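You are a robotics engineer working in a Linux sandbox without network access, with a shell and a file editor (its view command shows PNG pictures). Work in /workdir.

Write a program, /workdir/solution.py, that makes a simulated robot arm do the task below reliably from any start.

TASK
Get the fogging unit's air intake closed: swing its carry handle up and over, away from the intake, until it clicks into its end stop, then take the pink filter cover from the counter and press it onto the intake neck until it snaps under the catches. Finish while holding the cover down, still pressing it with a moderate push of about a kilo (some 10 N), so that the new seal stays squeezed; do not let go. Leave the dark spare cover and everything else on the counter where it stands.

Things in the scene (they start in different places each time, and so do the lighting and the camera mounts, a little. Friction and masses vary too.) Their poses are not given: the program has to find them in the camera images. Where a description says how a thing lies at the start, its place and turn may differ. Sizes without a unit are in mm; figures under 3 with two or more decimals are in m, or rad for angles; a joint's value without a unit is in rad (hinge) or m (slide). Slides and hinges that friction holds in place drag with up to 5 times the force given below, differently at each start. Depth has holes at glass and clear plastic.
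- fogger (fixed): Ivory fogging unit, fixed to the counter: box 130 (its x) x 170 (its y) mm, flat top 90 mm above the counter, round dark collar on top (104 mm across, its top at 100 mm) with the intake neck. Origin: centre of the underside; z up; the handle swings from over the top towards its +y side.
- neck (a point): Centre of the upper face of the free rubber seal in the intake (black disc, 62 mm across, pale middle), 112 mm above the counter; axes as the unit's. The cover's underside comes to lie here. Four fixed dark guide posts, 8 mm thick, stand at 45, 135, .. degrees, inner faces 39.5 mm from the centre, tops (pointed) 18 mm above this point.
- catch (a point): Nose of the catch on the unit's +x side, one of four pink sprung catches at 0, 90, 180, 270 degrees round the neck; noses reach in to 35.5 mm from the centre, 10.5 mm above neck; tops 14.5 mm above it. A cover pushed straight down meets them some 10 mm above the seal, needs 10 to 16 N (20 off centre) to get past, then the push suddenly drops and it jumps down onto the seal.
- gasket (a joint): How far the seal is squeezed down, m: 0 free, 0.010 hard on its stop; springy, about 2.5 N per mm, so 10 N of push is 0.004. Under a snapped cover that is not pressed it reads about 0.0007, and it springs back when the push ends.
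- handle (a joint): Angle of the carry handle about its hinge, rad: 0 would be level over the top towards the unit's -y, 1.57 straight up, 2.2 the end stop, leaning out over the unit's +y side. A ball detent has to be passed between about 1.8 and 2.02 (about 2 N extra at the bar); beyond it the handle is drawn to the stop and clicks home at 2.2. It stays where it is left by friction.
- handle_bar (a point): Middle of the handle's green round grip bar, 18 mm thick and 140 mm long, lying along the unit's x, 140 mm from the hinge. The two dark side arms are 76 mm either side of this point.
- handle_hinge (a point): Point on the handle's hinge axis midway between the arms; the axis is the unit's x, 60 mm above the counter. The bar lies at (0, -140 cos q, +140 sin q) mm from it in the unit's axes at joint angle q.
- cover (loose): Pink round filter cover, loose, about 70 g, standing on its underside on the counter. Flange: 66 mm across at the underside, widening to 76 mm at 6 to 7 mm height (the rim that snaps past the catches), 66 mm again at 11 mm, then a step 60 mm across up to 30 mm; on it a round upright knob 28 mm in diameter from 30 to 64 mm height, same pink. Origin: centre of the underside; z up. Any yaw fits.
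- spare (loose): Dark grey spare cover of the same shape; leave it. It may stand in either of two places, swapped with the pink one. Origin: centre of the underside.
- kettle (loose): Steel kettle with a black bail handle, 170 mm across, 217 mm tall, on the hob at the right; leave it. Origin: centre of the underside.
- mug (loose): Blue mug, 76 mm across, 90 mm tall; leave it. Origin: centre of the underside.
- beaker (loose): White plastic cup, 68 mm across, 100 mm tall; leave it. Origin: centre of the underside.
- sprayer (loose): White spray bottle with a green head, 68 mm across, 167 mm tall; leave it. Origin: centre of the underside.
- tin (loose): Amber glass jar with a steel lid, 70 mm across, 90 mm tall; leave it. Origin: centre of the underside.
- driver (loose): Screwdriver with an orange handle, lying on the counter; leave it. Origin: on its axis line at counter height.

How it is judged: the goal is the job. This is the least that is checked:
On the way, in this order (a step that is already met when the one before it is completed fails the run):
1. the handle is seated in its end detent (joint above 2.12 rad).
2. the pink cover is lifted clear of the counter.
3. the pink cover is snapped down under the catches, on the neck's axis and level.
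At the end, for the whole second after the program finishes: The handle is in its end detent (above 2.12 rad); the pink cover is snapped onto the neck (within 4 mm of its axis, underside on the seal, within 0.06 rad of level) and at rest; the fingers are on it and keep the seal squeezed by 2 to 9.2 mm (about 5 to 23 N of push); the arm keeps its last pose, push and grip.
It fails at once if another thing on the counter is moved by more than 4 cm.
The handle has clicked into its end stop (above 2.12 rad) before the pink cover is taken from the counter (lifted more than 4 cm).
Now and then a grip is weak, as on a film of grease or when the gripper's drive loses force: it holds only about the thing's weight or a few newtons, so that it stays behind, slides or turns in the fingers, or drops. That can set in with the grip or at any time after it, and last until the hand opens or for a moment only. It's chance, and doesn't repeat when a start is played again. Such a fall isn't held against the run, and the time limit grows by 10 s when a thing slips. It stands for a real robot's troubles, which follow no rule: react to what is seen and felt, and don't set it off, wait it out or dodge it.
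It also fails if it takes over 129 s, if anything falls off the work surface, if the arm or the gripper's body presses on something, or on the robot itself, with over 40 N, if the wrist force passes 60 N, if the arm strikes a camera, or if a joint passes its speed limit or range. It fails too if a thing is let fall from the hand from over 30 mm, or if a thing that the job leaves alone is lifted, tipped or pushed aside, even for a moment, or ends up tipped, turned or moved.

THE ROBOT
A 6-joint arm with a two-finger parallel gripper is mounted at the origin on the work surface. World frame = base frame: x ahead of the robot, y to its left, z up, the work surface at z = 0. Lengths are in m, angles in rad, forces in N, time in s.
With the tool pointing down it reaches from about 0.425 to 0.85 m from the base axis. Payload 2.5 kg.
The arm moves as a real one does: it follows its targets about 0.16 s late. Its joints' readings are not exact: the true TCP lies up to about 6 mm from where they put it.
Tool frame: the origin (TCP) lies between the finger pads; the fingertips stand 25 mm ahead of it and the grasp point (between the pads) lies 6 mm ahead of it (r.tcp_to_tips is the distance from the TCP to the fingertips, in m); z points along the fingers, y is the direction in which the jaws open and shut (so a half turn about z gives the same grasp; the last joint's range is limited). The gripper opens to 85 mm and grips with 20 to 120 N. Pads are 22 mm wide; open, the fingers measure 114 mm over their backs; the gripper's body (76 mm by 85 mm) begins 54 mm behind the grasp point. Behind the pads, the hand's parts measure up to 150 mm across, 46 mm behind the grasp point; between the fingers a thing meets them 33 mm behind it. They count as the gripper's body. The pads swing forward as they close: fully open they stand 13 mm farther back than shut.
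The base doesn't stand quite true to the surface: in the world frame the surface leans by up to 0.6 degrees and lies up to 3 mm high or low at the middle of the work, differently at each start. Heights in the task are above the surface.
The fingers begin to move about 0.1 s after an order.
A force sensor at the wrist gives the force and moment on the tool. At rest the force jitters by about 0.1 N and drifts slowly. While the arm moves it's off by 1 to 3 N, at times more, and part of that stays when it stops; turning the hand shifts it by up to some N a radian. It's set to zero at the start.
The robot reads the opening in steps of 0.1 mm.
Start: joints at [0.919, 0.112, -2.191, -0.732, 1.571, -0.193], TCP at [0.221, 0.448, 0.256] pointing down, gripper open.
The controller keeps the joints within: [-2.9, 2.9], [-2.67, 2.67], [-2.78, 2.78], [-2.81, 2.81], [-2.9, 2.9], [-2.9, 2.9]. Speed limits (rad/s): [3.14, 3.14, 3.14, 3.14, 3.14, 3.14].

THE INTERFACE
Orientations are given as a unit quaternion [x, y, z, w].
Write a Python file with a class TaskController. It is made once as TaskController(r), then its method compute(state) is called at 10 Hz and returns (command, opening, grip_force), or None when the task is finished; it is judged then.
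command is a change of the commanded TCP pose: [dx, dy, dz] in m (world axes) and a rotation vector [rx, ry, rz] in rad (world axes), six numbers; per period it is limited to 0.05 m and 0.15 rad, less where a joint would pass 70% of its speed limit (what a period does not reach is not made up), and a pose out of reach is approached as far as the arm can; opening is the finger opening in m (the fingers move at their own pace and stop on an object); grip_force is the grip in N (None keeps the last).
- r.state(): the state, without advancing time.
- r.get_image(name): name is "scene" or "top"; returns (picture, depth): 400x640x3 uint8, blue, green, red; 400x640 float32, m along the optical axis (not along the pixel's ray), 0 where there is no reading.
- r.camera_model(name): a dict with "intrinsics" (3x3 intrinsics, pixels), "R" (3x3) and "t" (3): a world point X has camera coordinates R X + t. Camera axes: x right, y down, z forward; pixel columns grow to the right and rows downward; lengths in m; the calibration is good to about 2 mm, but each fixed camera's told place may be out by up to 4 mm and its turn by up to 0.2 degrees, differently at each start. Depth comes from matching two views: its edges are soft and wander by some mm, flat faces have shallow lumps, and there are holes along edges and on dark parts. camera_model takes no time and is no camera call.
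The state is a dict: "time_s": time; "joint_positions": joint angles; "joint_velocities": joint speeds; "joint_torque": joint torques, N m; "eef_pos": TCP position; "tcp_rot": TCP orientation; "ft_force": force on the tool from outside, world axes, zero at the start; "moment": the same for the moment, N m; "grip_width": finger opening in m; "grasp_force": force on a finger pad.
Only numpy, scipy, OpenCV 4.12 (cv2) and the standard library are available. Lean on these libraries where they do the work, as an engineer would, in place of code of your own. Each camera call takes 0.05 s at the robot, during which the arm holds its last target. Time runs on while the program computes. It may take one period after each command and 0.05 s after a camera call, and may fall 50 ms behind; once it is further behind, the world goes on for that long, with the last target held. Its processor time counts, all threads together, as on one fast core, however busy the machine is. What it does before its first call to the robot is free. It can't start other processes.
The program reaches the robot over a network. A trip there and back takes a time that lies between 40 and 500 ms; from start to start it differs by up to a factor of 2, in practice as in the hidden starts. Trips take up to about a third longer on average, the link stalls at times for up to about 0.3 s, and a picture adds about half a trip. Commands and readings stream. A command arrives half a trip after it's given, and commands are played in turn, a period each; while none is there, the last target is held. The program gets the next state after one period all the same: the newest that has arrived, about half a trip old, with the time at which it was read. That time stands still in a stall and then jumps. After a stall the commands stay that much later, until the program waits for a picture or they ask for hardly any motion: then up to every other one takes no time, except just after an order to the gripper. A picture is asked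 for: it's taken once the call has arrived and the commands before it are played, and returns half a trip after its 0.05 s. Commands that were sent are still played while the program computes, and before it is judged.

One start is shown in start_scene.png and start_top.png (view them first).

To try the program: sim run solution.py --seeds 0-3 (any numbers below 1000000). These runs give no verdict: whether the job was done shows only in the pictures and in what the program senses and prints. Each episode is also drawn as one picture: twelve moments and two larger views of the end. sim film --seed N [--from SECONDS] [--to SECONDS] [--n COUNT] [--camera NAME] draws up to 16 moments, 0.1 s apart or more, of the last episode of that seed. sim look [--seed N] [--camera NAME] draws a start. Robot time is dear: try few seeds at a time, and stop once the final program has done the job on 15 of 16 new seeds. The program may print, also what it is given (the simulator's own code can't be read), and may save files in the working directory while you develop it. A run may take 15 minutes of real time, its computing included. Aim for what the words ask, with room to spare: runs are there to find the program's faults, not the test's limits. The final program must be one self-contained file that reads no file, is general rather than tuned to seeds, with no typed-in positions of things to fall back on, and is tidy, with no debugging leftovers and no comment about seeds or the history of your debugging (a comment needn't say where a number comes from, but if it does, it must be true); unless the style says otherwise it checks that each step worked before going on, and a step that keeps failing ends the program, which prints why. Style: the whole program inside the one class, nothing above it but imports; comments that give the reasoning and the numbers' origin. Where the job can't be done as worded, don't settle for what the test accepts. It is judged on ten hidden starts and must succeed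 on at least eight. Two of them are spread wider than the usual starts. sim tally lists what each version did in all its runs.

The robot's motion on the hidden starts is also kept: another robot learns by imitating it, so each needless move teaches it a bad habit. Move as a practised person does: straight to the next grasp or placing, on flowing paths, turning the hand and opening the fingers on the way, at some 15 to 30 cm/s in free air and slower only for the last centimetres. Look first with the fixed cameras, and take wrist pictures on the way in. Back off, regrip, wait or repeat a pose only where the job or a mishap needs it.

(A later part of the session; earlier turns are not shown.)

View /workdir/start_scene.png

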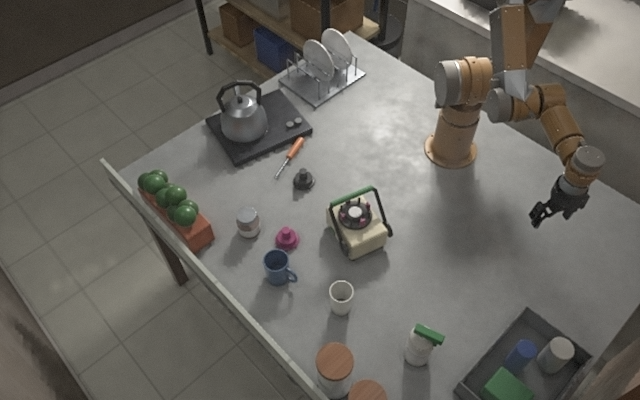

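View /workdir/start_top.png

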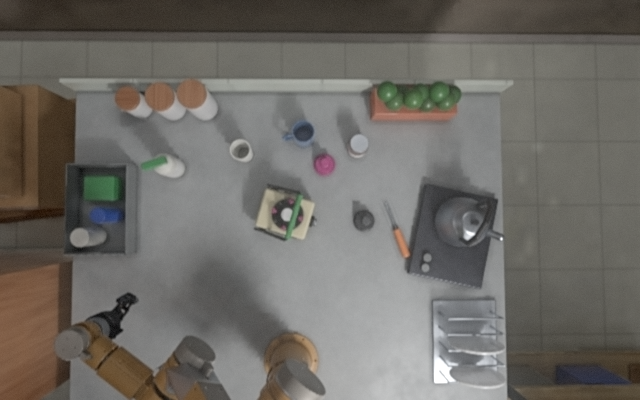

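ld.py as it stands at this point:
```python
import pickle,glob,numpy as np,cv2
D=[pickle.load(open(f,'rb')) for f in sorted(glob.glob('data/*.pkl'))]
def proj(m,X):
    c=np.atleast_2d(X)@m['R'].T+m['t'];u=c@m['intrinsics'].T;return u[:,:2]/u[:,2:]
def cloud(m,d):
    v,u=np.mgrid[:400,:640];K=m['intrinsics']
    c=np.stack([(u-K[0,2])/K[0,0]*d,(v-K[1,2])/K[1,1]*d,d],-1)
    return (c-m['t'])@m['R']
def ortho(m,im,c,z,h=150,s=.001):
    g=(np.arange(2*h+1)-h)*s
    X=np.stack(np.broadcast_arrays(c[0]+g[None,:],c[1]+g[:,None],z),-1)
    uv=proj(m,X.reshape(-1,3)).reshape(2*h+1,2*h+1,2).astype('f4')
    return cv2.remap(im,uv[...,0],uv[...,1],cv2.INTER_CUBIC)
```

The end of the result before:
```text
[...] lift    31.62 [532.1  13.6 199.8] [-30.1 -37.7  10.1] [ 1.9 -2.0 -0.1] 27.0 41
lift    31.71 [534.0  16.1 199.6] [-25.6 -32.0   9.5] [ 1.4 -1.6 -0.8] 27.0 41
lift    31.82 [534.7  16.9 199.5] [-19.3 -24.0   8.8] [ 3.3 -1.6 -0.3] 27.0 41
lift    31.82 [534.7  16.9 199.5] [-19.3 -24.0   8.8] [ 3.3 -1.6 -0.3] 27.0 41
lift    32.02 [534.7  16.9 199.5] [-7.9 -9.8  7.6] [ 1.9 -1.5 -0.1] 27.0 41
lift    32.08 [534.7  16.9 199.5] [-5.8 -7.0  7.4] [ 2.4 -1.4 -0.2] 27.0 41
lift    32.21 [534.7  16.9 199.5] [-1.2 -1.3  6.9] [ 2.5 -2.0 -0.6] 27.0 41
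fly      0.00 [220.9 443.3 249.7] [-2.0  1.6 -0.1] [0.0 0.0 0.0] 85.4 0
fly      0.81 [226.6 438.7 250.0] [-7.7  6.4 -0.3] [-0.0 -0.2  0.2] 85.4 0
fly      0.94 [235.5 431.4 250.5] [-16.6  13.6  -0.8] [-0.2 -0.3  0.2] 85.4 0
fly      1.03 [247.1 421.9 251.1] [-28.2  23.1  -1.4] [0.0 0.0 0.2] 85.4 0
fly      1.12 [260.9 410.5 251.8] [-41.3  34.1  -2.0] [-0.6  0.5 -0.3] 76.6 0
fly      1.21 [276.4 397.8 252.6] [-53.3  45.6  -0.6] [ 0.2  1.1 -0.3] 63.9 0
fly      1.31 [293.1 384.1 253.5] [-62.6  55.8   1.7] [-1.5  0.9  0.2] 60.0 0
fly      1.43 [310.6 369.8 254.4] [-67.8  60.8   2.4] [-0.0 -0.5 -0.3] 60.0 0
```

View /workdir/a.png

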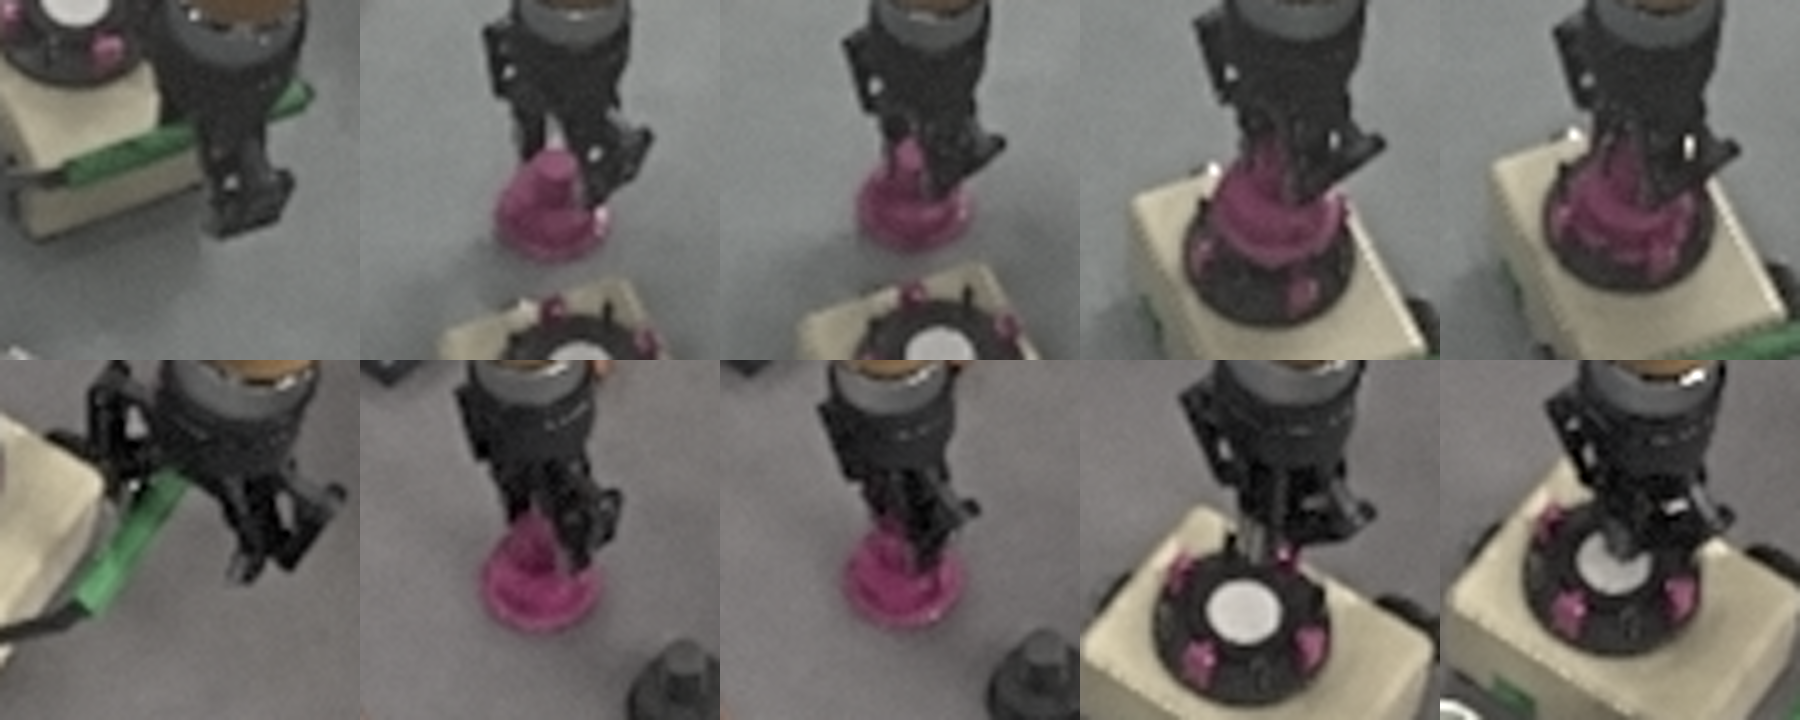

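```bash
cd /workdir; cat > solution.py <<'E'
from types import SimpleNamespace

import cv2
import numpy as np
from scipy.spatial.transform import Rotation


class TaskController:
    """Swings the fogger's handle into its stop, then presses the pink cover on and holds it.

    The fixed cameras and the arm are each out by some mm, while the cover has 1.5 mm of play
    between the guide posts. So sight brings the hand near, the cover is lined up with the neck
    within one camera (whose error then cancels), and every contact is finished by feel.

    The job is a generator that yields one hand pose [x, y, z, yaw, tilt] per period. Tilt turns
    the hand about its own x axis. Units: m, rad, N, s.
    """

    class Mishap(Exception):
        """A step went wrong in a way that a fresh look and another try may mend."""

    class Hopeless(Exception):
        """The job cannot go on."""

    # The unit and the cover, from the task's description; heights are above the counter.
    BOX_TOP, NECK_Z, POST_TOP = 0.090, 0.112, 0.130
    HINGE_Z, HANDLE_LENGTH, BAR_RADIUS, END_STOP = 0.060, 0.140, 0.009, 2.2
    KNOB, SHOULDER_Z, RIM_Z = 0.028, 0.030, 0.0065
    COVER_RINGS = ((0.033, 0.0), (0.038, 0.0065), (0.033, 0.011), (0.030, 0.011),
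                   (0.030, 0.030), (0.014, 0.030), (0.014, 0.064))     # radius, height
    SEAL_RATE, PUSH = 2500.0, 10.0
    # Not in the description, so measured in the pictures: the hinge's distance from the neck
    # along the unit's y, and the radius of the seal's pale middle.
    HINGE_Y, PALE_RADIUS = 0.068, 0.0205

    # The controller starts at the robot's stated start pose. The first reading cannot stand in
    # for it: that is up to 7 mm off until the joints have moved.
    HOME = (0.221, 0.448, 0.256)
    PERIOD = 0.1
    SPEED, ACCEL, TURN_SPEED = 0.28, 0.7, 1.1
    ARM_RATE = 4500.0       # N/m by which the arm gives, measured while pressing
    # A contact is reported about 0.5 s after the command that made it. When feeling, the target
    # therefore stays within this distance of the last reading, which caps the overshoot at some
    # 20 N however slow the link is.
    LEAD = 0.004
    WIDE, LOOSE, GRIP = 0.060, 0.034, 30.0      # 16 and 3 mm of room either side of the knob
    HOVER = 0.157           # underside 27 mm over the posts: room for a cover that has slid down
    PIXEL = 0.0005          # grid of the rectified pictures
    UP = np.array([0.0, 0.0, 1.0])

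    def __init__(self, r):
        self.r = r
        self.state = self.pose = None
        self.opening = self.WIDE
        self.job = self._job()

    def compute(self, state):
        self.state = state
        if self.pose is None:
            across = Rotation.from_quat(state["tcp_rot"]).apply([1.0, 0.0, 0.0])
            self.pose = np.r_[self.HOME, np.arctan2(across[1], across[0]), 0.0]
        try:
            pose = next(self.job)
        except StopIteration:
            return None
        except self.Hopeless as reason:
            print(f"Giving up: {reason}.")
            return None
        turn = self._rotation(pose) * self._rotation(self.pose).inv()
        command = np.r_[pose[:3] - self.pose[:3], turn.as_rotvec()]
        self.pose = np.array(pose)
        return command, self.opening, self.GRIP

    # ------------------------------------------------------------------ the job

    def _job(self):
        self._survey()
        for _ in range(5):
            try:
                if not self._handle_seated():
                    yield from self._swing_handle()
                yield from self._grip_cover()
                yield from self._carry_cover()
                yield from self._press_cover()
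                return
            except self.Mishap as mishap:
                print(f"{self.state['time_s']:.1f} s: {mishap}.")
                last = mishap
                yield from self._recover()
        raise self.Hopeless(f"five tries failed, the last because {last}")

    def _swing_handle(self):
        """Straddle the bar and sweep it over with the inside of one finger.

        Clamping the bar would make the stiff arm fight the hinge over every mm of error.
        """
        start = self._handle_pose(self.handle)
        beside = start - np.r_[0.018 * self.swing, 0.0, 0.0]        # bar midway between the pads
        above = beside - np.r_[self._rotation(start).apply([0.0, 0.0, 0.07]), 0.0, 0.0]
        near_stop = self.END_STOP - 0.06                            # 8 mm short
        arc = [self._handle_pose(q) for q in np.linspace(min(self.handle, near_stop), near_stop, 12)]
        yield from self._move([above, beside] + arc, [self.SPEED, 0.2] + [0.15] * len(arc),
                              corner=0.05, end_speed=0.01, check=self._check_force)
        onward = np.sin(self.END_STOP) * self.swing + np.cos(self.END_STOP) * self.UP
        # Hinge friction drags steadily, so only the stop makes the force climb by 4 N.
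        if (yield from self._feel(onward, 0.022, 4.0)) is None:
            raise self.Mishap("the handle's end stop was not felt")
        self.handle = self.END_STOP

    def _handle_pose(self, q):
        """Hand pose with one pad against the bar at handle angle q."""
        # While the bar still rises steeply an upright pad could lock on it by friction, so the
        # hand leans with the handle.
        tilt = np.clip(0.45 * (1.6 - q), 0.0, 0.35)
        pose = np.r_[self._bar(q), self.yaw, self.side * tilt]
        offset = [0.0, -self.side * (self.WIDE / 2 - self.BAR_RADIUS), -0.006]
        pose[:3] += self._rotation(pose).apply(offset)
        # Leaning, the lower fingertip is some 32 mm under the TCP; it must pass over the neck.
        pose[2] = max(pose[2], self.POST_TOP + 0.034)
        return pose

    def _grip_cover(self):
        """Grip the knob with the fingertips standing on the cover's shoulder.

        They then carry the push whatever the pads' friction, and the touch fixes the cover's
        height in the hand.
        """
        yaw = self._free_yaw()
        touch = self.cover[2] + self.SHOULDER_Z + self.r.tcp_to_tips
        path = [np.r_[self.cover[:2], touch + 0.012, yaw, 0.0]]
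        if np.linalg.norm(self.cover[:2] - self.pose[:2]) > 0.02:
            # Rise until the tips clear the bar, and come down steeply between the neighbours.
            clear = self._bar(self.END_STOP)[2] + 0.06
            rise = np.r_[self.pose[:2], max(self.pose[2], clear), self.pose[3], 0.0]
            if self.pose[2] < clear and self._near_bar():
                rise[:3] -= 0.015 * self.swing
            path = [rise, np.r_[self.cover[:2], max(0.19, touch + 0.07), yaw, 0.0]] + path
        else:
            path.insert(0, np.r_[self.cover[:2], max(self.pose[2] - 0.03, touch + 0.06), yaw, 0.0])
        yield from self._move(path, corner=0.07, end_speed=0.01)

        self.opening = self.LOOSE       # brings both fingertips over the shoulder
        contact = yield from self._feel(-self.UP, 0.026, 2.5)
        if contact is None:
            raise self.Mishap("the fingertips did not meet the cover")
        self.opening = 0.0
        yield np.r_[self.pose[:2], contact[2], self.pose[3:]]
        yield from self._wait(1)

        # The time the fingers take to close serves for a look at handle, neck and cover.
        view = self._look("scene")
        self.neck_seen = self._find_neck(view, self.neck_seen)
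        self.handle = self._find_handle(view, self.neck_seen)[0]
        if not self._handle_seated():
            raise self.Mishap(f"the handle stands at only {self.handle:.2f} rad")
        seen = self._find_flange(view, self.cover + self.shift["scene"])
        if seen is None:
            raise self.Mishap("the cover is not between the fingers")
        self.held = np.r_[self.pose[:2], contact[2]] - seen     # from cover, as seen, to TCP

        for _ in range(3):
            if (yield from self._await(self._firm_grip, 5)):
                return
            if not self._holding():
                break
            print(f"{self.state['time_s']:.1f} s: the grip is weak; gripping again.")
            self.opening = 0.045
            yield from self._await(lambda: self.state["grip_width"] > self.LOOSE, 10)
            self.opening = 0.0
            yield from self._await(self._holding, 10)
        raise self.Mishap("the knob is not gripped firmly")

    def _carry_cover(self):
        """Straight up past the neighbours' tops (100 mm), then over to just above the neck."""
        self.pick = self.pose.copy()
        hover = np.r_[self.neck_seen[:2], self.HOVER] + self.held
        top = hover[2] + 0.02
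        path = [np.r_[self.pose[:2], top, self.pose[3:]], np.r_[hover, self.pose[3:]]]
        yield from self._move(path, corner=0.07, check=self._check_hold)
        yield from self._wait(1)

    def _press_cover(self):
        for _ in range(3):
            centre, sag = self._line_up()
            if (yield from self._snap(centre, sag)):
                yield from self._squeeze()
                return
            print(f"{self.state['time_s']:.1f} s: the cover is blocked; lining it up again.")
            self.opening = 0.0
            yield from self._wait(2)
            yield from self._move([np.r_[self.pose[:2], self.HOVER + self.held[2], self.pose[3:]]])
            yield from self._wait(2)
        raise self.Mishap("the cover does not go past the catches")

    def _line_up(self):
        """Return the TCP's x, y for the neck, and how far the cover has slid down in the grip."""
        view = self._look("scene")
        self._check_hold()
        expected = self.state["eef_pos"] - self.held
        seen = self._find_flange(view, expected)
        if seen is None:
            raise self.Mishap("the cover hangs askew")
        # To one camera a cover that hangs lower looks nearer. The arm's own error changes by
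        # only a few mm on the way here, so more than 5 mm in that direction is a slide.
        sight = view.origin - expected
        toward = sight[:2] / np.linalg.norm(sight[:2])
        error = (seen - expected)[:2]
        sag = 0.0
        if error @ toward > 0.005:
            sag = error @ toward * sight[2] / np.linalg.norm(sight[:2])
            error -= (error @ toward) * toward
            print(f"{self.state['time_s']:.1f} s: the cover has slid down {sag * 1000:.0f} mm.")
        return self.neck_seen[:2] + self.held[:2] - error, sag

    def _snap(self, centre, sag):
        """Push down, giving way to the posts, until the cover is past the catches."""
        self.tare = self.state["ft_force"].copy()
        start = min(self.POST_TOP + 0.003 + sag, self.HOVER) + self.held[2]
        yield from self._move([np.r_[centre, start, self.pose[3:]]], end_speed=0.01,
                              check=self._check_hold)
        peak, clicked = 0.0, False
        for _ in range(120):
            self._check_hold()
            force, height = self._force(), self._underside()
            if height > self.POST_TOP + 0.002 + sag and np.linalg.norm(force) < 2.0:
                self.tare += 0.3 * force        # still in free air: follow the sensor's offset
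            peak = max(peak, force[2])
            clicked |= peak > 6.0 and force[2] < peak / 2
            # 10 N on the catches and 10 N on the seal are some 11 mm apart, and the height is
            # known to about 3 mm. Well below the seal's face the height alone is proof.
            if height < self.NECK_Z + (0.003 if clicked else -0.004):
                return True
            if force[2] > 26.0 or np.linalg.norm(force) > 34.0:
                break
            if sag > 0.0 and force[2] > self.PUSH:
                self.opening = self.LOOSE       # let the tips slide back down to the shoulder
            # The catches take up to 20 N, by which the arm's give widens the gap to the reading.
            lead = self.LEAD + 0.001 + 0.5 * max(force[2], 0.0) / self.ARM_RATE
            yield self._press_pose(min(self.state["eef_pos"][2], start) - lead, force)
        return False

    def _squeeze(self):
        """Settle at the wanted push, and finish once it has been steady for a few periods."""
        self.opening = 0.0
        trim, pushes = 0.0, []
        for _ in range(80):
            force = self._force()
            if self._underside() < self.NECK_Z - 0.016:
                raise self.Mishap("the seal does not push back")
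            pushes.append(force[2])
            steady = len(pushes) >= 4 and np.ptp(pushes[-4:]) < 0.8
            miss = self.PUSH - np.mean(pushes[-3:])
            if steady and abs(miss) < 1.2:
                self._check_hold()
                print(f"{self.state['time_s']:.1f} s: cover snapped on, held down with "
                      f"{force[2]:.1f} N, {(self.NECK_Z - self._underside()) * 1000:.1f} mm "
                      "into the seal.")
                return
            if steady:
                trim += 0.1 * miss / self.SEAL_RATE
            # Height and force are read at the same instant, so they give the height for the
            # wanted push without waiting out the link's delay.
            goal = self.state["eef_pos"][2] - (self.PUSH - force[2]) / self.SEAL_RATE
            yield self._press_pose(goal - self.PUSH / self.ARM_RATE - trim, force)
        raise self.Hopeless("the push on the seal does not settle")

    def _press_pose(self, z, force):
        """One period's step towards height z that also yields to a side force over 1.5 N."""
        pose = self.pose.copy()
        pose[2] += np.clip(0.6 * (z - pose[2]), -0.0012, 0.0012)
        # 0.04 mm per N and period is about as brisk as the delay allows against this arm.
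        pose[:2] += 4e-5 * np.sign(force[:2]) * np.clip(np.abs(force[:2]) - 1.5, 0.0, 10.0)
        return pose

    def _recover(self):
        """Free the hand without dropping anything, then see how cover and handle stand."""
        if self._holding() and self.pose[2] > self.cover[2] + 0.09:
            yield from self._put_back()
        self.opening = self.WIDE
        if self.state["grip_width"] > 0.02:
            yield from self._await(lambda: self.state["grip_width"] > 0.045, 8)
        lift = self.pose[2] + 0.06 if self.pose[2] > 0.14 and self.state["grip_width"] > 0.02 else 0.0
        yield from self._move([np.r_[self.pose[:2], max(self.pose[2], 0.16, lift), self.pose[3:]]])
        views = [self._look("scene")]
        self.cover = self._find_cover(views)
        if self.cover is None or not self._handle_seated():
            # Draw aside, to the side the arm came from, so that both cameras see everything.
            rise = np.r_[self.pose[:2], self.HOME[2], self.pose[3:]]
            aside = Rotation.from_euler("z", 0.5).apply(np.r_[self.neck[:2], self.HOME[2]])
            yield from self._move([rise, np.r_[aside, self.pose[3], 0.0]], corner=0.03)
            views = [self._look("scene"), self._look("top")]
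            self.handle = self._find_handle(views[0], self.neck_seen)[0]
            self.cover = self._find_cover(views)
        if self.cover is None:
            raise self.Hopeless("the pink cover is not to be seen standing upright")

    def _put_back(self):
        """Stand the cover down where it was taken, feeling for the counter from 30 mm up."""
        top = self.HOVER + self.held[2] + 0.02
        path = [np.r_[self.pose[:2], top, self.pose[3:]], np.r_[self.pick[:2], top, self.pose[3:]],
                self.pick + np.r_[0.03 * self.UP, 0.0, 0.0]]
        yield from self._move(path, corner=0.04, end_speed=0.01)
        yield from self._feel(-self.UP, 0.04, 3.0)

    # ------------------------------------------------------------------ checks

    def _handle_seated(self):
        return self.handle > 2.15       # between the task's 2.12 and the stop at 2.2

    def _near_bar(self):
        return np.linalg.norm(self.pose[:3] - self._bar(self.END_STOP)) < 0.06

    def _holding(self):
        return abs(self.state["grip_width"] - self.KNOB) < 0.004

    def _firm_grip(self):
        return self._holding() and self.state["grasp_force"] > self.GRIP / 2

    def _check_hold(self):
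        if self.state["grip_width"] < self.KNOB / 2:
            raise self.Mishap("the cover slipped out of the fingers")

    def _check_force(self):
        if np.linalg.norm(self.state["ft_force"]) > 30.0:
            raise self.Mishap("the hand met too much resistance at the handle")

    def _force(self):
        return self.state["ft_force"] - self.tare

    def _underside(self):
        return self.state["eef_pos"][2] - self.held[2]

    # ------------------------------------------------------------------ motion

    @staticmethod
    def _rotation(pose):
        return Rotation.from_euler("xz", [np.pi + pose[4], pose[3]])

    def _wait(self, periods):
        for _ in range(periods):
            yield self.pose

    def _await(self, condition, periods):
        for _ in range(periods):
            if condition():
                return True
            yield self.pose
        return condition()

    def _move(self, poses, speeds=None, corner=0.03, end_speed=0.0, check=None):
        """Flow through the poses, rounding each corner over at most `corner` of its two legs."""
        # Legs are straight in polar coordinates about the base: a chord could cut inside the
        # arm's least reach.
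        keys = np.array([self.pose] + list(poses))
        legs = np.maximum(np.linalg.norm(np.diff(keys[:, :3], axis=0), axis=1), 1e-6)
        keys[:, :2] = np.c_[np.hypot(keys[:, 0], keys[:, 1]), np.arctan2(keys[:, 1], keys[:, 0])]
        speeds = speeds or [self.SPEED] * len(legs)
        u = np.linspace(0.0, 1.0, 25)[1:, None]
        path, limit = [keys[:1]], [speeds[0]]
        for i, leg in enumerate(legs):
            at, last = keys[i + 1], i == len(legs) - 1
            enter = at if last else at + (keys[i] - at) * min(corner / leg, 0.5)
            path.append(path[-1][-1] * (1 - u) + enter * u)
            limit += [speeds[i]] * len(u)
            if not last:
                leave = at + (keys[i + 2] - at) * min(corner / legs[i + 1], 0.5)
                path.append((1 - u) ** 2 * enter + 2 * u * (1 - u) * at + u ** 2 * leave)
                limit += list(np.linspace(speeds[i], speeds[i + 1], len(u)))
        path, limit = np.vstack(path), np.array(limit)
        path[:, :2] = path[:, :1] * np.c_[np.cos(path[:, 1]), np.sin(path[:, 1])]

        # Turning is counted as distance too, so that one speed limit bounds both.
        metric = np.r_[1.0, 1.0, 1.0, [self.SPEED / self.TURN_SPEED] * 2]
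        fresh = np.r_[True, np.linalg.norm(np.diff(path, axis=0) * metric, axis=1) > 1e-6]
        path, limit = path[fresh], limit[fresh]
        if len(path) < 3:
            return
        steps = np.diff(path, axis=0) * metric
        ds = np.linalg.norm(steps, axis=1)
        bend = np.linalg.norm(np.diff(steps / ds[:, None], axis=0), axis=1) * 2 / (ds[1:] + ds[:-1])
        limit[1:-1] = np.minimum(limit[1:-1], np.sqrt(1.5 * self.ACCEL / (bend + 1e-9)))
        limit[0], limit[-1] = 0.0, end_speed
        # The fastest profile under the limits: v^2 may change by 2 a per unit of length.
        gain = 2 * self.ACCEL * np.r_[0.0, np.cumsum(ds)]
        speed = np.sqrt(np.min(limit ** 2 + np.abs(gain[:, None] - gain), axis=1))
        times = np.r_[0.0, np.cumsum(2 * ds / (speed[1:] + speed[:-1]))]
        for t in np.linspace(0.0, times[-1], int(np.ceil(times[-1] / self.PERIOD)) + 1)[1:]:
            if check:
                check()
            yield np.array([np.interp(t, times, axis) for axis in path.T])

    def _feel(self, direction, reach, rise):
        """Creep until the resistance has grown by `rise`; return the TCP there, or None."""
        start, least = self.pose[:3].copy(), np.inf
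        for _ in range(int(reach / 0.0004)):
            done = (self.state["eef_pos"] - start) @ direction
            resistance = -self.state["ft_force"] @ direction
            if done > -0.006:       # older readings still belong to the fast approach
                least = min(least, resistance)
            if resistance > min(least + rise, 20.0):
                return self.state["eef_pos"].copy()
            if done > reach:
                break
            room = max(done, 0.0) + self.LEAD - (self.pose[:3] - start) @ direction
            yield self.pose + np.r_[np.clip(room, 0.0, 0.001) * direction, 0.0, 0.0]
        return None

    def _free_yaw(self):
        """The least turn of the hand that leaves it 20 mm from the things around the cover."""
        points = self.obstacles - self.cover
        distance = np.hypot(points[:, 0], points[:, 1])
        points = points[(distance > 0.045) & (distance < 0.13) & (points[:, 2] > 0.02)]
        # Half sizes of the hand at WIDE, by height over the cover's underside: fingers, then
        # knuckles, then body. The widening is begun low, for the depth's soft edges.
        half_x = np.interp(points[:, 2], [0.04, 0.09], [0.015, 0.040])
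        half_y = np.interp(points[:, 2], [0.03, 0.07], [0.045, 0.072])
        best = []
        for turn in np.linspace(-np.pi / 2, np.pi / 2, 25):
            local = np.abs(Rotation.from_euler("z", -self.pose[3] - turn).apply(points))
            gaps = np.hypot(np.maximum(local[:, 0] - half_x, 0), np.maximum(local[:, 1] - half_y, 0))
            gap = np.sort(np.r_[gaps, [0.02] * 3])[2]       # two stray points don't count
            yaw = self.pose[3] + turn
            if abs(yaw) < 2.0:                              # inside the last joint's range
                best.append((gap - 0.002 * abs(turn), yaw))
        return max(best)[1]

    # ------------------------------------------------------------------ sight

    def _survey(self):
        """Find the unit, its handle, the cover and whatever stands in the hand's way."""
        top, scene = self._look("top"), self._look("scene")
        points, plane = self._cloud(top)
        blue, green, red = np.moveaxis(top.image, -1, 0)
        ivory = (green - blue > 0.06 * red) & (red > green - 3) & (red - green < 0.15 * red)
        lid = (ivory & (np.abs(points[..., 2] - self.BOX_TOP) < 0.02)).astype(np.uint8)
        lid = cv2.morphologyEx(lid, cv2.MORPH_OPEN, np.ones((3, 3), np.uint8))
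        # The bar and the collar cut the top face in two; growing the pieces joins them.
        lid = (lid > 0) & self._largest(cv2.dilate(lid, np.ones((13, 13), np.uint8)))
        if lid.sum() < 300:
            raise self.Hopeless("the fogging unit is not to be seen")
        outline = self._on_plane(top, lid, self.BOX_TOP)[:, :2]
        centre, size, angle = cv2.minAreaRect(outline.astype(np.float32))
        self.yaw = np.arctan(np.tan(np.radians(angle + 90 * (size[0] > size[1]))))

        # Each camera's error is taken from the neck. The top one is nearer and looks straight
        # down, so it counts double.
        necks = {v.name: self._find_neck(v, np.r_[centre, self.NECK_Z]) for v in (top, scene)}
        self.neck = (2 * necks["top"] + necks["scene"]) / 3
        self.neck_seen = necks["scene"]
        self.shift = {name: neck - self.neck for name, neck in necks.items()}
        self.slope = (plane[:2] + self._cloud(scene)[1][:2]) / 2

        # The hinge is at the end where the side arms run and the box reaches farther.
        local = Rotation.from_euler("z", -self.yaw).apply(points.reshape(-1, 3) - necks["top"])
        arms = ((np.abs(np.abs(local[:, 0]) - 0.078) < 0.006) & (np.abs(local[:, 1]) < 0.09)
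                & (local[:, 2] > 0.035 - self.NECK_Z))
        lengthwise = np.array([-np.sin(self.yaw), np.cos(self.yaw)])
        lean = local[arms, 1].sum() / max(arms.sum(), 1) + 3 * (centre - necks["top"][:2]) @ lengthwise
        self.side = 1.0 if lean > 0 else -1.0
        self.handle, self.yaw = self._find_handle(top, necks["top"])

        self.cover = self._find_cover([scene, top])
        if self.cover is None:
            raise self.Hopeless("the pink cover is not to be seen standing upright")
        # Glass and clear plastic give no depth: a wide hole counts as a thing 100 mm tall.
        holes = cv2.morphologyEx((top.depth == 0).astype(np.uint8), cv2.MORPH_OPEN,
                                 np.ones((3, 3), np.uint8)) > 0
        things = np.vstack([points[points[..., 2] > 0.02], self._on_plane(top, holes, 0.1)])
        things -= self.shift["top"]
        self.obstacles = things[np.linalg.norm((things - self.cover)[:, :2], axis=1) > 0.045]

    @property
    def swing(self):
        """The unit's +y."""
        return self.side * np.array([-np.sin(self.yaw), np.cos(self.yaw), 0.0])

    def _bar(self, q):
        along = self.HINGE_Y - self.HANDLE_LENGTH * np.cos(q)
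        return np.r_[self.neck[:2], self.HINGE_Z + self.HANDLE_LENGTH * np.sin(q)] + along * self.swing

    def _find_neck(self, view, near):
        """Match the pattern of pale middle, dark collar and bright box; the bar is left out."""
        picture = self._rectify(view, near, 0.1)
        usable = cv2.dilate(self._green(picture).astype(np.uint8), np.ones((7, 7), np.uint8)) == 0
        dark, bright = np.percentile(picture[..., 1][usable], [8, 90])
        evidence = np.clip(3 * (picture[..., 1] - (dark + bright) / 2) / (bright - dark), -1, 1)
        pattern = (self._outline(view, near, [(0.064, -0.022)])
                   - 2 * self._outline(view, near, [(0.052, -0.022), (0.052, -0.012)])
                   + 2 * self._outline(view, near, [(self.PALE_RADIUS, 0.0)]))
        neck, score = self._match(evidence * usable, pattern, near)
        if score < 0.3 * np.abs(pattern).sum():
            raise self.Hopeless("the intake neck is not to be seen")
        return neck

    def _find_handle(self, view, neck):
        """Return the handle angle that explains most green pixels, and the yaw of the bar."""
        green = self._green(view.image)
        low, high = (self._on_plane(view, green, z) - neck for z in (0.0, 1.0))
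        rays = high - low
        close = np.linalg.norm((low + 0.17 * rays)[:, :2], axis=1) < 0.22
        axes = np.array([[np.cos(self.yaw), np.sin(self.yaw), 0.0], self.swing]).T
        q = np.arange(0.45, 2.35, 0.005)[:, None]
        height = self.HINGE_Z + self.HANDLE_LENGTH * np.sin(q)
        x, y = np.moveaxis((low[close] + height[..., None] * rays[close]) @ axes, -1, 0)
        y = y - self.HINGE_Y + self.HANDLE_LENGTH * np.cos(q)
        votes = np.maximum(1 - (y / 0.016) ** 2, 0) * (np.abs(x) < 0.08)
        best = votes.sum(axis=1).argmax()
        on_bar = votes[best] > 0
        if on_bar.sum() < 60:       # the whole bar covers about 300 pixels
            raise self.Hopeless("the handle is not to be seen")
        skew = np.polyfit(x[best, on_bar], y[best, on_bar], 1)[0]
        return q[best, 0], self.yaw + self.side * np.arctan(skew)

    def _find_cover(self, views):
        """Where the pink cover stands upright, or None. One view only finds it on the counter."""
        blobs = [self._largest(self._pink(view.image) > 0.2) for view in views]
        if min(blob.sum() for blob in blobs) < 150:     # a catch has under 60 pixels
            return None
        heights = self._cloud(views[-1])[0][blobs[-1] & (views[-1].depth > 0), 2]
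        raised = np.median(heights) > 0.07 if len(heights) else False
        if raised and len(views) == 1:
            return None
        # A cover that has fallen on the unit is placed at the height where both views agree.
        best = []
        for z in np.arange(self.BOX_TOP, self.POST_TOP + 0.005, 0.004) if raised else [0.0]:
            places, fits = [], []
            for view, blob in zip(views, blobs):
                near = np.r_[self._on_plane(view, blob, z + 0.02).mean(axis=0)[:2], z]
                near[2] += self.slope @ (near - self.neck)[:2]
                pink = self._pink(self._rectify(view, near, 0.07))
                shape = self._outline(view, near, self.COVER_RINGS)
                place, score = self._match(np.clip((pink - 0.2) / 0.1, -1, 1), shape, near)
                places.append(place - self.shift[view.name])
                fits.append(score / max(shape.sum(), (pink > 0.2).sum()))
            weights = [2 if view.name == "top" else 1 for view in views]
            best.append((np.linalg.norm(places[0] - places[-1]), min(fits),
                         np.average(places, axis=0, weights=weights)))
        disagreement, fit, place = min(best, key=lambda entry: entry[0])
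        self.dbg = (disagreement, fit)
        return place if disagreement < 0.012 and fit > 0.6 else None

    def _find_flange(self, view, near):
        """Place the held cover by the near half of its rim, which the fingers never hide."""
        picture = self._rectify(view, near, 0.085)
        # Plain red minus green mixes linearly at an edge, against dark collar and pale box alike.
        colour = picture[..., 2] - picture[..., 1]
        pink = self._pink(picture) > 0.2
        if pink.mean() < 0.05:
            return None
        evidence = np.clip(4 * (colour / np.median(colour[pink]) - 0.45), -1, 1)
        rim, inner, outer = (self._outline(view, near, [(r + grow, z) for r, z in self.COVER_RINGS[:2]])
                             for grow in (0.0, -0.008, 0.006))
        rows, columns = (np.indices(rim.shape) - len(rim) // 2) * self.PIXEL
        toward = (view.origin - near)[:2] / np.linalg.norm((view.origin - near)[:2])
        pattern = (2 * rim - inner - outer) * (columns * toward[0] + rows * toward[1] > -0.008)
        place, score = self._match(evidence, pattern, near)
        self.dbg = score / np.abs(pattern).sum()
        return place if score > 0.4 * np.abs(pattern).sum() else None

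    def _look(self, name):
        image, depth = self.r.get_image(name)
        self.state = self.r.state()
        model = self.r.camera_model(name)
        return SimpleNamespace(name=name, image=image.astype(np.float32), depth=depth,
                               matrix=model["intrinsics"] @ model["R"],
                               origin=-model["R"].T @ model["t"])

    @staticmethod
    def _rays(view, mask):
        rows, columns = np.nonzero(mask)
        return np.c_[columns, rows, np.ones(len(rows))] @ np.linalg.inv(view.matrix).T

    def _on_plane(self, view, mask, z):
        rays = self._rays(view, mask)
        return view.origin + rays * (z - view.origin[2]) / rays[:, 2:]

    def _cloud(self, view):
        """Points per pixel with heights over the counter (NaN in holes), and the counter's plane.

        Depth is biased by up to 12 mm, which the fitted plane takes out.
        """
        valid = view.depth > 0
        points = np.full(view.depth.shape + (3,), np.nan)
        points[valid] = view.origin + self._rays(view, valid) * view.depth[valid, None]
        sample = points[::3, ::3][valid[::3, ::3]]
        sample = sample[(sample[:, 0] > 0.15) & (np.hypot(sample[:, 0], sample[:, 1]) < 0.85)]
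        terms, plane = np.c_[sample[:, :2], np.ones(len(sample))], np.zeros(3)
        for band in (0.03, 0.012):
            flat = np.abs(terms @ plane - sample[:, 2]) < band
            plane = np.linalg.lstsq(terms[flat], sample[flat, 2], rcond=None)[0]
        points[..., 2] -= points[..., :2] @ plane[:2] + plane[2]
        return points, plane

    def _rectify(self, view, centre, half):
        """The picture as projected on the level plane through `centre`; columns x, rows y."""
        n = round(half / self.PIXEL)
        corner = centre - view.origin - np.array([n, n, 0]) * self.PIXEL
        grid = np.c_[[self.PIXEL, 0, 0], [0, self.PIXEL, 0], corner]
        return cv2.warpPerspective(view.image, view.matrix @ grid, (2 * n + 1, 2 * n + 1),
                                   flags=cv2.INTER_CUBIC | cv2.WARP_INVERSE_MAP)

    def _outline(self, view, centre, rings):
        """Silhouette, in the rectified picture, of a round body given as (radius, height) rings."""
        n, fine = round(0.085 / self.PIXEL), 16 / self.PIXEL        # 4 bits under the pixel
        mask = np.zeros((2 * n + 1, 2 * n + 1), np.uint8)
        sight = centre - view.origin
        for ring, following in zip(rings, list(rings[1:]) + [rings[-1]]):
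            for radius, z in np.linspace(ring, following, 8):
                scale = sight[2] / (sight[2] + z)
                middle = np.round(sight[:2] * (scale - 1) * fine).astype(int) + 16 * n
                cv2.circle(mask, middle.tolist(), round(radius * scale * fine), 1, -1, cv2.LINE_8, 4)
        return mask.astype(np.float32)

    def _match(self, evidence, pattern, centre):
        scores = cv2.filter2D(evidence.astype(np.float32), -1, pattern.astype(np.float32),
                              borderType=cv2.BORDER_CONSTANT)
        _, score, _, pixel = cv2.minMaxLoc(scores)
        return centre + np.r_[np.array(pixel) - len(scores) // 2, 0.0] * self.PIXEL, score

    @staticmethod
    def _largest(mask):
        count, labels, stats, _ = cv2.connectedComponentsWithStats(mask.astype(np.uint8))
        return labels == (1 + stats[1:, cv2.CC_STAT_AREA].argmax() if count > 1 else -1)

    @staticmethod
    def _green(image):
        blue, green, red = np.moveaxis(image, -1, 0)
        return green - np.maximum(blue, red) > 0.11 * (green + 10)

    @staticmethod
    def _pink(image):
        """About 0.45 on the cover and 0 on grey; asking for blue too rules out orange and wood."""
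        blue, green, red = np.moveaxis(image, -1, 0)
        return (np.minimum(red, 2 * blue - green) - green) / (np.abs(red) + 10)
E
cat > off.py <<'E'
from ld import *
import time,sys
from solution import TaskController as T
np.set_printoptions(suppress=True,precision=4)
class R:
    tcp_to_tips=.025
    def __init__(s,d,k):s.d=d;s.k=k
    def get_image(s,n):return s.d[n][s.k]
    def camera_model(s,n):return s.d[n+'_m']
    def state(s):return s.d['st']
for d in D:
  for k in (0,1):
    c=T(R(d,k));t=time.process_time();c.compute(d['st']);c.pose[3]=c.yaw
    print(c.neck,c.shift['scene'],'yaw %.3f q %.3f'%(c.yaw,c.handle),c.side,c.cover,np.array(c.dbg),'turn %.2f'%(c._free_yaw()-c.yaw),'t %.2f'%(time.process_time()-t))
import glob
for f in sorted(glob.glob('log/p_*')):
    d=pickle.load(open(f,'rb'));P=d['pics']
    class Q:
        i=0;tcp_to_tips=.025
        def get_image(s,n):s.v=P[s.i];s.i+=1;return s.v['im'],s.v['d']
        def camera_model(s,n):return s.v
        def state(s):return s.v['st']
    q=Q();c=T(q);c.compute(P[0]['st']);print(c.neck_seen)
    for v in P[2:]:
        w=c._look(v['name'])
        if v['name']=='top':continue
        if v['tag']=='close':
            n=c._find_neck(w,c.neck_seen);s=c._find_flange(w,c.cover+c.shift['scene']);held=v['st']['eef_pos']-s;print('close',n,c._find_handle(w,n),s-c.cover-c.shift['scene'],c.dbg)
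        if v['tag']=='tocover':print(c._find_flange(w,c.cover+c.shift['scene'])-c.cover-c.shift['scene'],c.dbg,c._find_cover([w])-c.cover,c.dbg)
        if v['tag']=='arc':print('arc',c._find_handle(w,c.neck_seen))
        if v['tag']=='hover':e=v['st']['eef_pos']-held;s=c._find_flange(w,e);print('hover',s if s is None else (s-e,n+held-(s-e)),c.dbg)
E
OMP_NUM_THREADS=1 python3 off.py
```

```text
[0.5349 0.0179 0.112 ] [-0.0093 -0.002   0.    ] yaw -0.343 q 1.040 1.0 [ 0.4121 -0.1365 -0.0007] [0.0008 0.6523] turn 0.00 t 0.22
[0.535 0.018 0.112] [-0.009 -0.002  0.   ] yaw -0.337 q 1.035 1.0 [ 0.412  -0.1365 -0.0006] [0.0009 0.6582] turn 0.00 t 0.15
[0.5414 0.026  0.112 ] [-0.0033  0.0047  0.    ] yaw -0.206 q 0.770 1.0 [ 0.5071 -0.2464 -0.0017] [0.0026 0.875 ] turn 0.00 t 0.14
[0.5415 0.0259 0.112 ] [-0.0033  0.0047  0.    ] yaw -0.205 q 0.770 1.0 [ 0.5072 -0.2464 -0.0017] [0.0029 0.8747] turn 0.00 t 0.16
[0.5371 0.0471 0.112 ] [0.0017 0.002  0.    ] yaw -0.043 q 0.865 1.0 [ 0.6613 -0.2225  0.001 ] [0.0015 0.8253] turn -0.13 t 0.15
[0.537  0.0469 0.112 ] [0.0017 0.0023 0.    ] yaw -0.045 q 0.870 1.0 [ 0.6614 -0.2223  0.0012] [0.0017 0.8286] turn -0.13 t 0.15
[0.5346 0.0901 0.112 ] [ 0.0043 -0.0043  0.    ] yaw 0.203 q 1.025 1.0 [ 0.5702 -0.2381 -0.0006] [0.0002 0.8854] turn 0.00 t 0.15
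[0.5344 0.09   0.112 ] [ 0.0043 -0.0043  0.    ] yaw 0.220 q 1.025 1.0 [ 0.5704 -0.2381 -0.0005] [0.0007 0.8836] turn 0.00 t 0.16
[0.5158 0.0501 0.112 ] [-0.0007 -0.0033  0.    ] yaw -0.291 q 1.025 1.0 [ 0.5668 -0.153  -0.0015] [0.0022 0.8974] turn 0.00 t 0.16
[0.5156 0.05   0.112 ] [-0.0007 -0.003   0.    ] yaw -0.287 q 1.025 1.0 [ 0.5669 -0.1529 -0.0016] [0.003  0.8969] turn 0.00 t 0.16
[ 0.5315 -0.0027  0.112 ] [-0.006  -0.0047  0.    ] yaw -0.308 q 0.870 1.0 [ 0.6286 -0.1629 -0.0005] [0.0017 0.7262] turn 0.00 t 0.15
[ 0.5313 -0.0028  0.112 ] [-0.006  -0.0047  0.    ] yaw -0.303 q 0.870 1.0 [ 0.6287 -0.1629 -0.0005] [0.0015 0.7357] turn 0.00 t 0.16
[0.5256 0.0158 0.112 ]
arc (np.float64(2.1350000000000016), np.float64(-0.3325153032126981))
Traceback (most recent call last):
  File "/workdir/off.py", line 29, in <module>
    if v['tag']=='tocover':print(c._find_flange(w,c.cover+c.shift['scene'])-c.cover-c.shift['scene'],c.dbg,c._find_cover([w])-c.cover,c.dbg)
                                                                                                           ~~~~~~~~~~~~~~~~~~^~~~~~~~
TypeError: unsupported operand type(s) for -: 'NoneType' and 'float'
```

```bash
cd /workdir; python3 - <<'E'
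s=open('solution.py').read()
s=s.replace("blobs = [self._largest(self._pink(view.image) > 0.2) for view in views]","blobs = [self._largest(self._pink(view.image) > self.PINK) for view in views]")
s=s.replace("""                shape = self._outline(view, near, self.COVER_RINGS)
                place, score = self._match(np.clip((pink - 0.2) / 0.1, -1, 1), shape, near)
""","""                evidence = np.clip(4 * (pink / np.median(pink[pink > self.PINK]) - 0.45), -1, 1)
                shape = self._outline(view, near, self.COVER_RINGS)
                place, score = self._match(evidence, shape, near)
""")
s=s.replace("(pink > 0.2).sum()","(evidence > 0).sum()").replace("self._pink(picture) > 0.2","self._pink(picture) > self.PINK")
s=s.replace("    UP = np","    PINK = 0.15             # about half the cover's pinkness under the palest light\n    UP = np")
open('solution.py','w').write(s)
E
sed -i 's/c._find_cover(\[w\])-c.cover/c._find_cover([w])/' off.py; cat >> off.py <<'E'
for d in D:
    print([ (lambda p:np.percentile(p[c._largest(p>.15)],[20,50]).round(2))(c._pink(d[n][0][0].astype('f4'))) for n in('top','scene')])
E
OMP_NUM_THREADS=1 python3 off.py
```

```text
[0.5349 0.0179 0.112 ] [-0.0093 -0.002   0.    ] yaw -0.343 q 1.040 1.0 [ 0.412  -0.1365 -0.0007] [0.0009 0.8804] turn 0.00 t 0.16
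[0.535 0.018 0.112] [-0.009 -0.002  0.   ] yaw -0.337 q 1.035 1.0 [ 0.412  -0.1365 -0.0006] [0.0007 0.8791] turn 0.00 t 0.15
[0.5414 0.026  0.112 ] [-0.0033  0.0047  0.    ] yaw -0.206 q 0.770 1.0 [ 0.5073 -0.2463 -0.0017] [0.0029 0.8687] turn 0.00 t 0.16
[0.5415 0.0259 0.112 ] [-0.0033  0.0047  0.    ] yaw -0.205 q 0.770 1.0 [ 0.5072 -0.2463 -0.0017] [0.0028 0.8693] turn 0.00 t 0.17
[0.5371 0.0471 0.112 ] [0.0017 0.002  0.    ] yaw -0.043 q 0.865 1.0 [ 0.6614 -0.2223  0.001 ] [0.0018 0.8903] turn -0.13 t 0.18
[0.537  0.0469 0.112 ] [0.0017 0.0023 0.    ] yaw -0.045 q 0.870 1.0 [ 0.6615 -0.2222  0.0012] [0.0013 0.8912] turn -0.13 t 0.17
[0.5346 0.0901 0.112 ] [ 0.0043 -0.0043  0.    ] yaw 0.203 q 1.025 1.0 [ 0.5704 -0.2382 -0.0006] [0.0004 0.8668] turn 0.00 t 0.16
[0.5344 0.09   0.112 ] [ 0.0043 -0.0043  0.    ] yaw 0.220 q 1.025 1.0 [ 0.5704 -0.2378 -0.0005] [0.0005 0.8668] turn 0.00 t 0.16
[0.5158 0.0501 0.112 ] [-0.0007 -0.0033  0.    ] yaw -0.291 q 1.025 1.0 [ 0.5669 -0.1532 -0.0015] [0.0024 0.8933] turn 0.00 t 0.19
[0.5156 0.05   0.112 ] [-0.0007 -0.003   0.    ] yaw -0.287 q 1.025 1.0 [ 0.567  -0.153  -0.0016] [0.0028 0.8914] turn 0.00 t 0.18
[ 0.5315 -0.0027  0.112 ] [-0.006  -0.0047  0.    ] yaw -0.308 q 0.870 1.0 [ 0.6287 -0.1631 -0.0005] [0.0014 0.8995] turn 0.00 t 0.18
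[ 0.5313 -0.0028  0.112 ] [-0.006  -0.0047  0.    ] yaw -0.303 q 0.870 1.0 [ 0.6288 -0.1631 -0.0005] [0.0014 0.9034] turn 0.00 t 0.17
[0.5256 0.0158 0.112 ]
arc (np.float64(2.1350000000000016), np.float64(-0.3325153032126981))
[0.0005 0.001  0.    ] 0.67741525 [ 0.4138 -0.137  -0.0005] (np.float64(0.0), np.float32(0.7988942))
close [0.5256 0.0148 0.112 ] (np.float64(2.2100000000000017), np.float64(-0.33181381686870903)) [0.003  0.0055 0.    ] 0.68298036
hover (array([0.002 , 0.0015, 0.    ]), array([0.5332, 0.012 , 0.173 ])) 0.6017922
[0.5389 0.0859 0.112 ]
arc (np.float64(2.1300000000000017), np.float64(0.23183604110239395))
[0.0025 0.0045 0.    ] 0.6427701 [ 0.5723 -0.2368 -0.0006] (np.float64(0.0), np.float64(0.8319854613643096))
close [0.5384 0.0854 0.112 ] (np.float64(2.2150000000000016), np.float64(0.20925819597672002)) [0.004  0.0095 0.    ] 0.64461213
hover None 0.64461213
[array([0.29, 0.44]), array([0.23, 0.31])]
[array([0.27, 0.44]), array([0.26, 0.41])]
[array([0.29, 0.41]), array([0.26, 0.38])]
[array([0.26, 0.41]), array([0.26, 0.4 ])]
[array([0.29, 0.44]), array([0.27, 0.4 ])]
[array([0.29, 0.42]), array([0.24, 0.33])]
```

```bash
cd /workdir; cat > off2.py <<'E'
from ld import *
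import glob
from solution import TaskController as T
np.set_printoptions(suppress=True,precision=4)
class V(T):
    out=[]
    def _match(s,e,p,c):
        pl,sc=super()._match(e,p,c)
        if len(e)==len(p) and s.show:
            d=(pl-c)[:2]/s.PIXEL;q=cv2.warpAffine(p,np.array([[1,0,d[0]],[0,1,d[1]]]),p.shape,flags=0)
            im=cv2.cvtColor(((e+1)*100).astype('u1'),cv2.COLOR_GRAY2BGR);im[cv2.Canny(((q>0)*255).astype('u1'),50,50)>0]=(0,0,255)
            pic=np.clip(s.pic*1.5,0,255).astype('u1');pic[cv2.Canny(((q>0)*255).astype('u1'),50,50)>0]=(0,255,0)
            s.out.append(np.vstack([im,pic]))
        return pl,sc
    def _rectify(s,*a):s.pic=super()._rectify(*a);return s.pic
    show=1
if __name__=='__main__':
 for f in sorted(glob.glob('log/p_*')):
    d=pickle.load(open(f,'rb'));P=d['pics']
    class Q:
        i=0;tcp_to_tips=.025
        def get_image(s,n):s.v=P[s.i];s.i+=1;return s.v['im'],s.v['d']
        def camera_model(s,n):return s.v
        def state(s):return s.v['st']
    q=Q();c=V(q);c.compute(P[0]['st'])
    for v in P[2:]:
        w=c._look(v['name'])
        if v['name']=='top':continue
        if v['tag'] in('close','tocover'):s=c._find_flange(w,c.cover+c.shift['scene']);held=v['st']['eef_pos']-s;print(s-c.cover-c.shift['scene'],c.dbg)
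        if v['tag']=='hover':e=v['st']['eef_pos']-held;s=c._find_flange(w,e);print(s is not None and s-e,c.dbg)
 cv2.imwrite('a.png',np.hstack(V.out))
E
python3 off2.py
```

View /workdir/a.png

```text
[0.0005 0.001  0.    ] 0.67741525
[0.003  0.0055 0.    ] 0.68298036
[0.002  0.0015 0.    ] 0.6017922
[0.0025 0.0045 0.    ] 0.6427701
[0.004  0.0095 0.    ] 0.64461213
False 0.64461213
```

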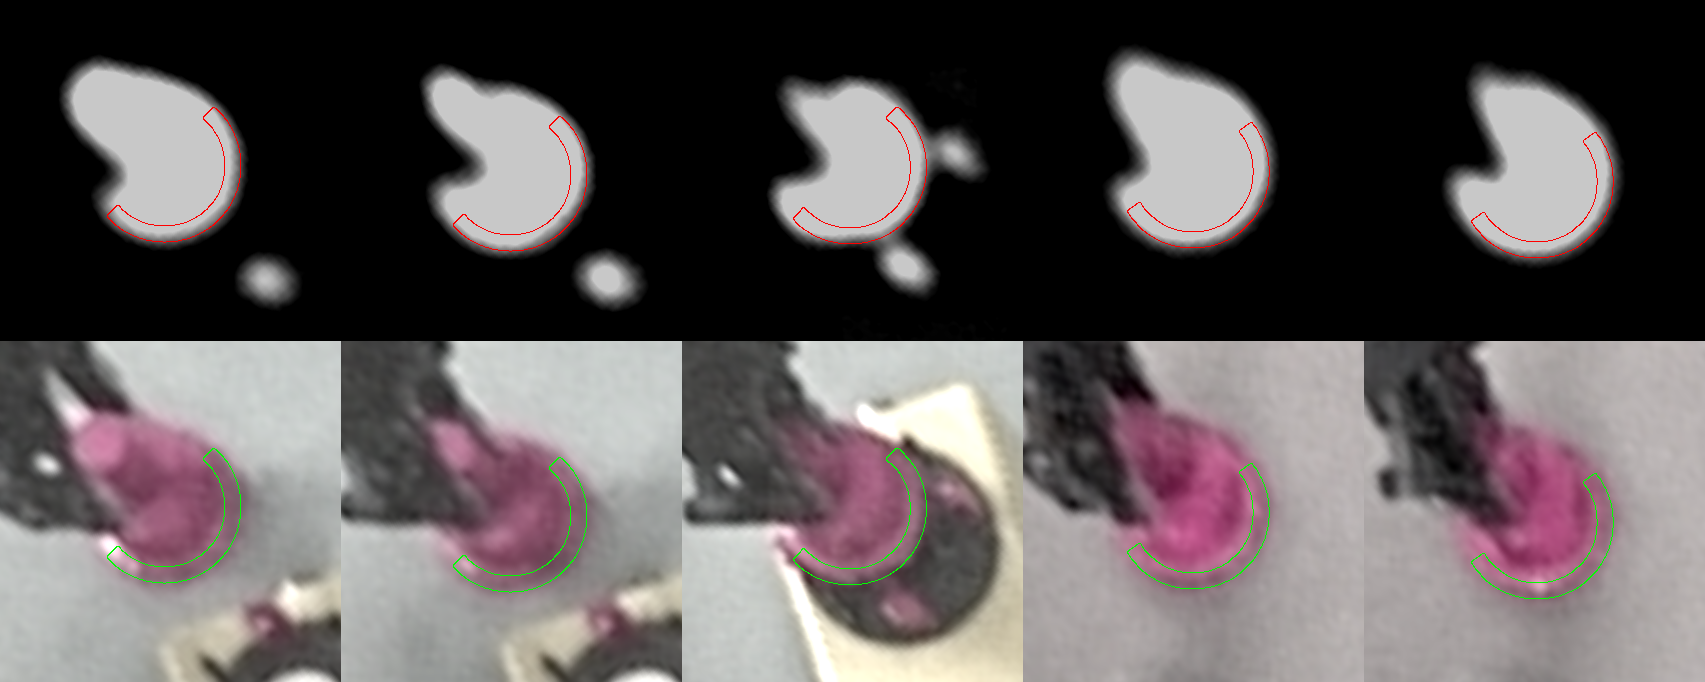

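```bash
cd /workdir; cat > off3.py <<'E'
from ld import *
np.set_printoptions(suppress=True,precision=1)
src=open('solution.py').read()
class R:
    tcp_to_tips=.025
    def __init__(s,d,k):s.d=d;s.k=k
    def get_image(s,n):return s.d[n][s.k]
    def camera_model(s,n):return s.d[n+'_m']
    def state(s):return s.d['st']
for th in (.45,.55,.62):
  g={};exec(src.replace("colour[pink]) - 0.45","colour[pink]) - %f"%th),g);o=[]
  for d in D:
    c=g['TaskController'](R(d,0));c.compute(d['st']);v=c._look('scene');t=c._look('top');a=c._find_cover([v]);b=c._find_cover([t]);f=c._find_flange(v,a+c.shift['scene'])-c.shift['scene']
    o.append(np.r_[(f-a)[:2]*1e3,(f-b)[:2]*1e3,(a-b)[:2]*1e3,c.dbg*100])
  print(th);print(np.array(o),np.mean(o,0))
E
OMP_NUM_THREADS=1 python3 off3.py
```

```text
0.45
[[-1.   1.  -0.8  0.1  0.2 -0.9 65.3]
 [-1.   1.   0.7  3.4  1.7  2.4 63.4]
 [-1.   0.5 -0.6  2.3  0.4  1.8 66.1]
 [ 0.5  2.   0.7  2.4  0.2  0.4 63.2]
 [ 0.5  2.   2.2  0.3  1.7 -1.7 65.5]
 [-1.   0.5  0.4  0.1  1.4 -0.4 64.9]] [-0.5  1.2  0.4  1.4  0.9  0.3 64.7]
0.55
[[-2.5 -0.5 -2.3 -1.4  0.2 -0.9 63.1]
 [-2.5 -1.  -0.8  1.4  1.7  2.4 65.1]
 [-2.  -1.5 -1.6  0.3  0.4  1.8 66. ]
 [-1.   0.  -0.8  0.4  0.2  0.4 66.8]
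 [-0.5  0.5  1.2 -1.2  1.7 -1.7 65.7]
 [-2.  -1.5 -0.6 -1.9  1.4 -0.4 63.9]] [-1.7 -0.7 -0.8 -0.4  0.9  0.3 65.1]
0.62
[[-3.5 -2.  -3.3 -2.9  0.2 -0.9 58.4]
 [-3.5 -2.5 -1.8 -0.1  1.7  2.4 63.7]
 [-3.  -3.  -2.6 -1.2  0.4  1.8 63. ]
 [-2.  -1.5 -1.8 -1.1  0.2  0.4 66.3]
 [-2.  -1.  -0.3 -2.7  1.7 -1.7 62.7]
 [-3.  -2.5 -1.6 -2.9  1.4 -0.4 60.3]] [-2.8 -2.1 -1.9 -1.8  0.9  0.3 62.4]
```

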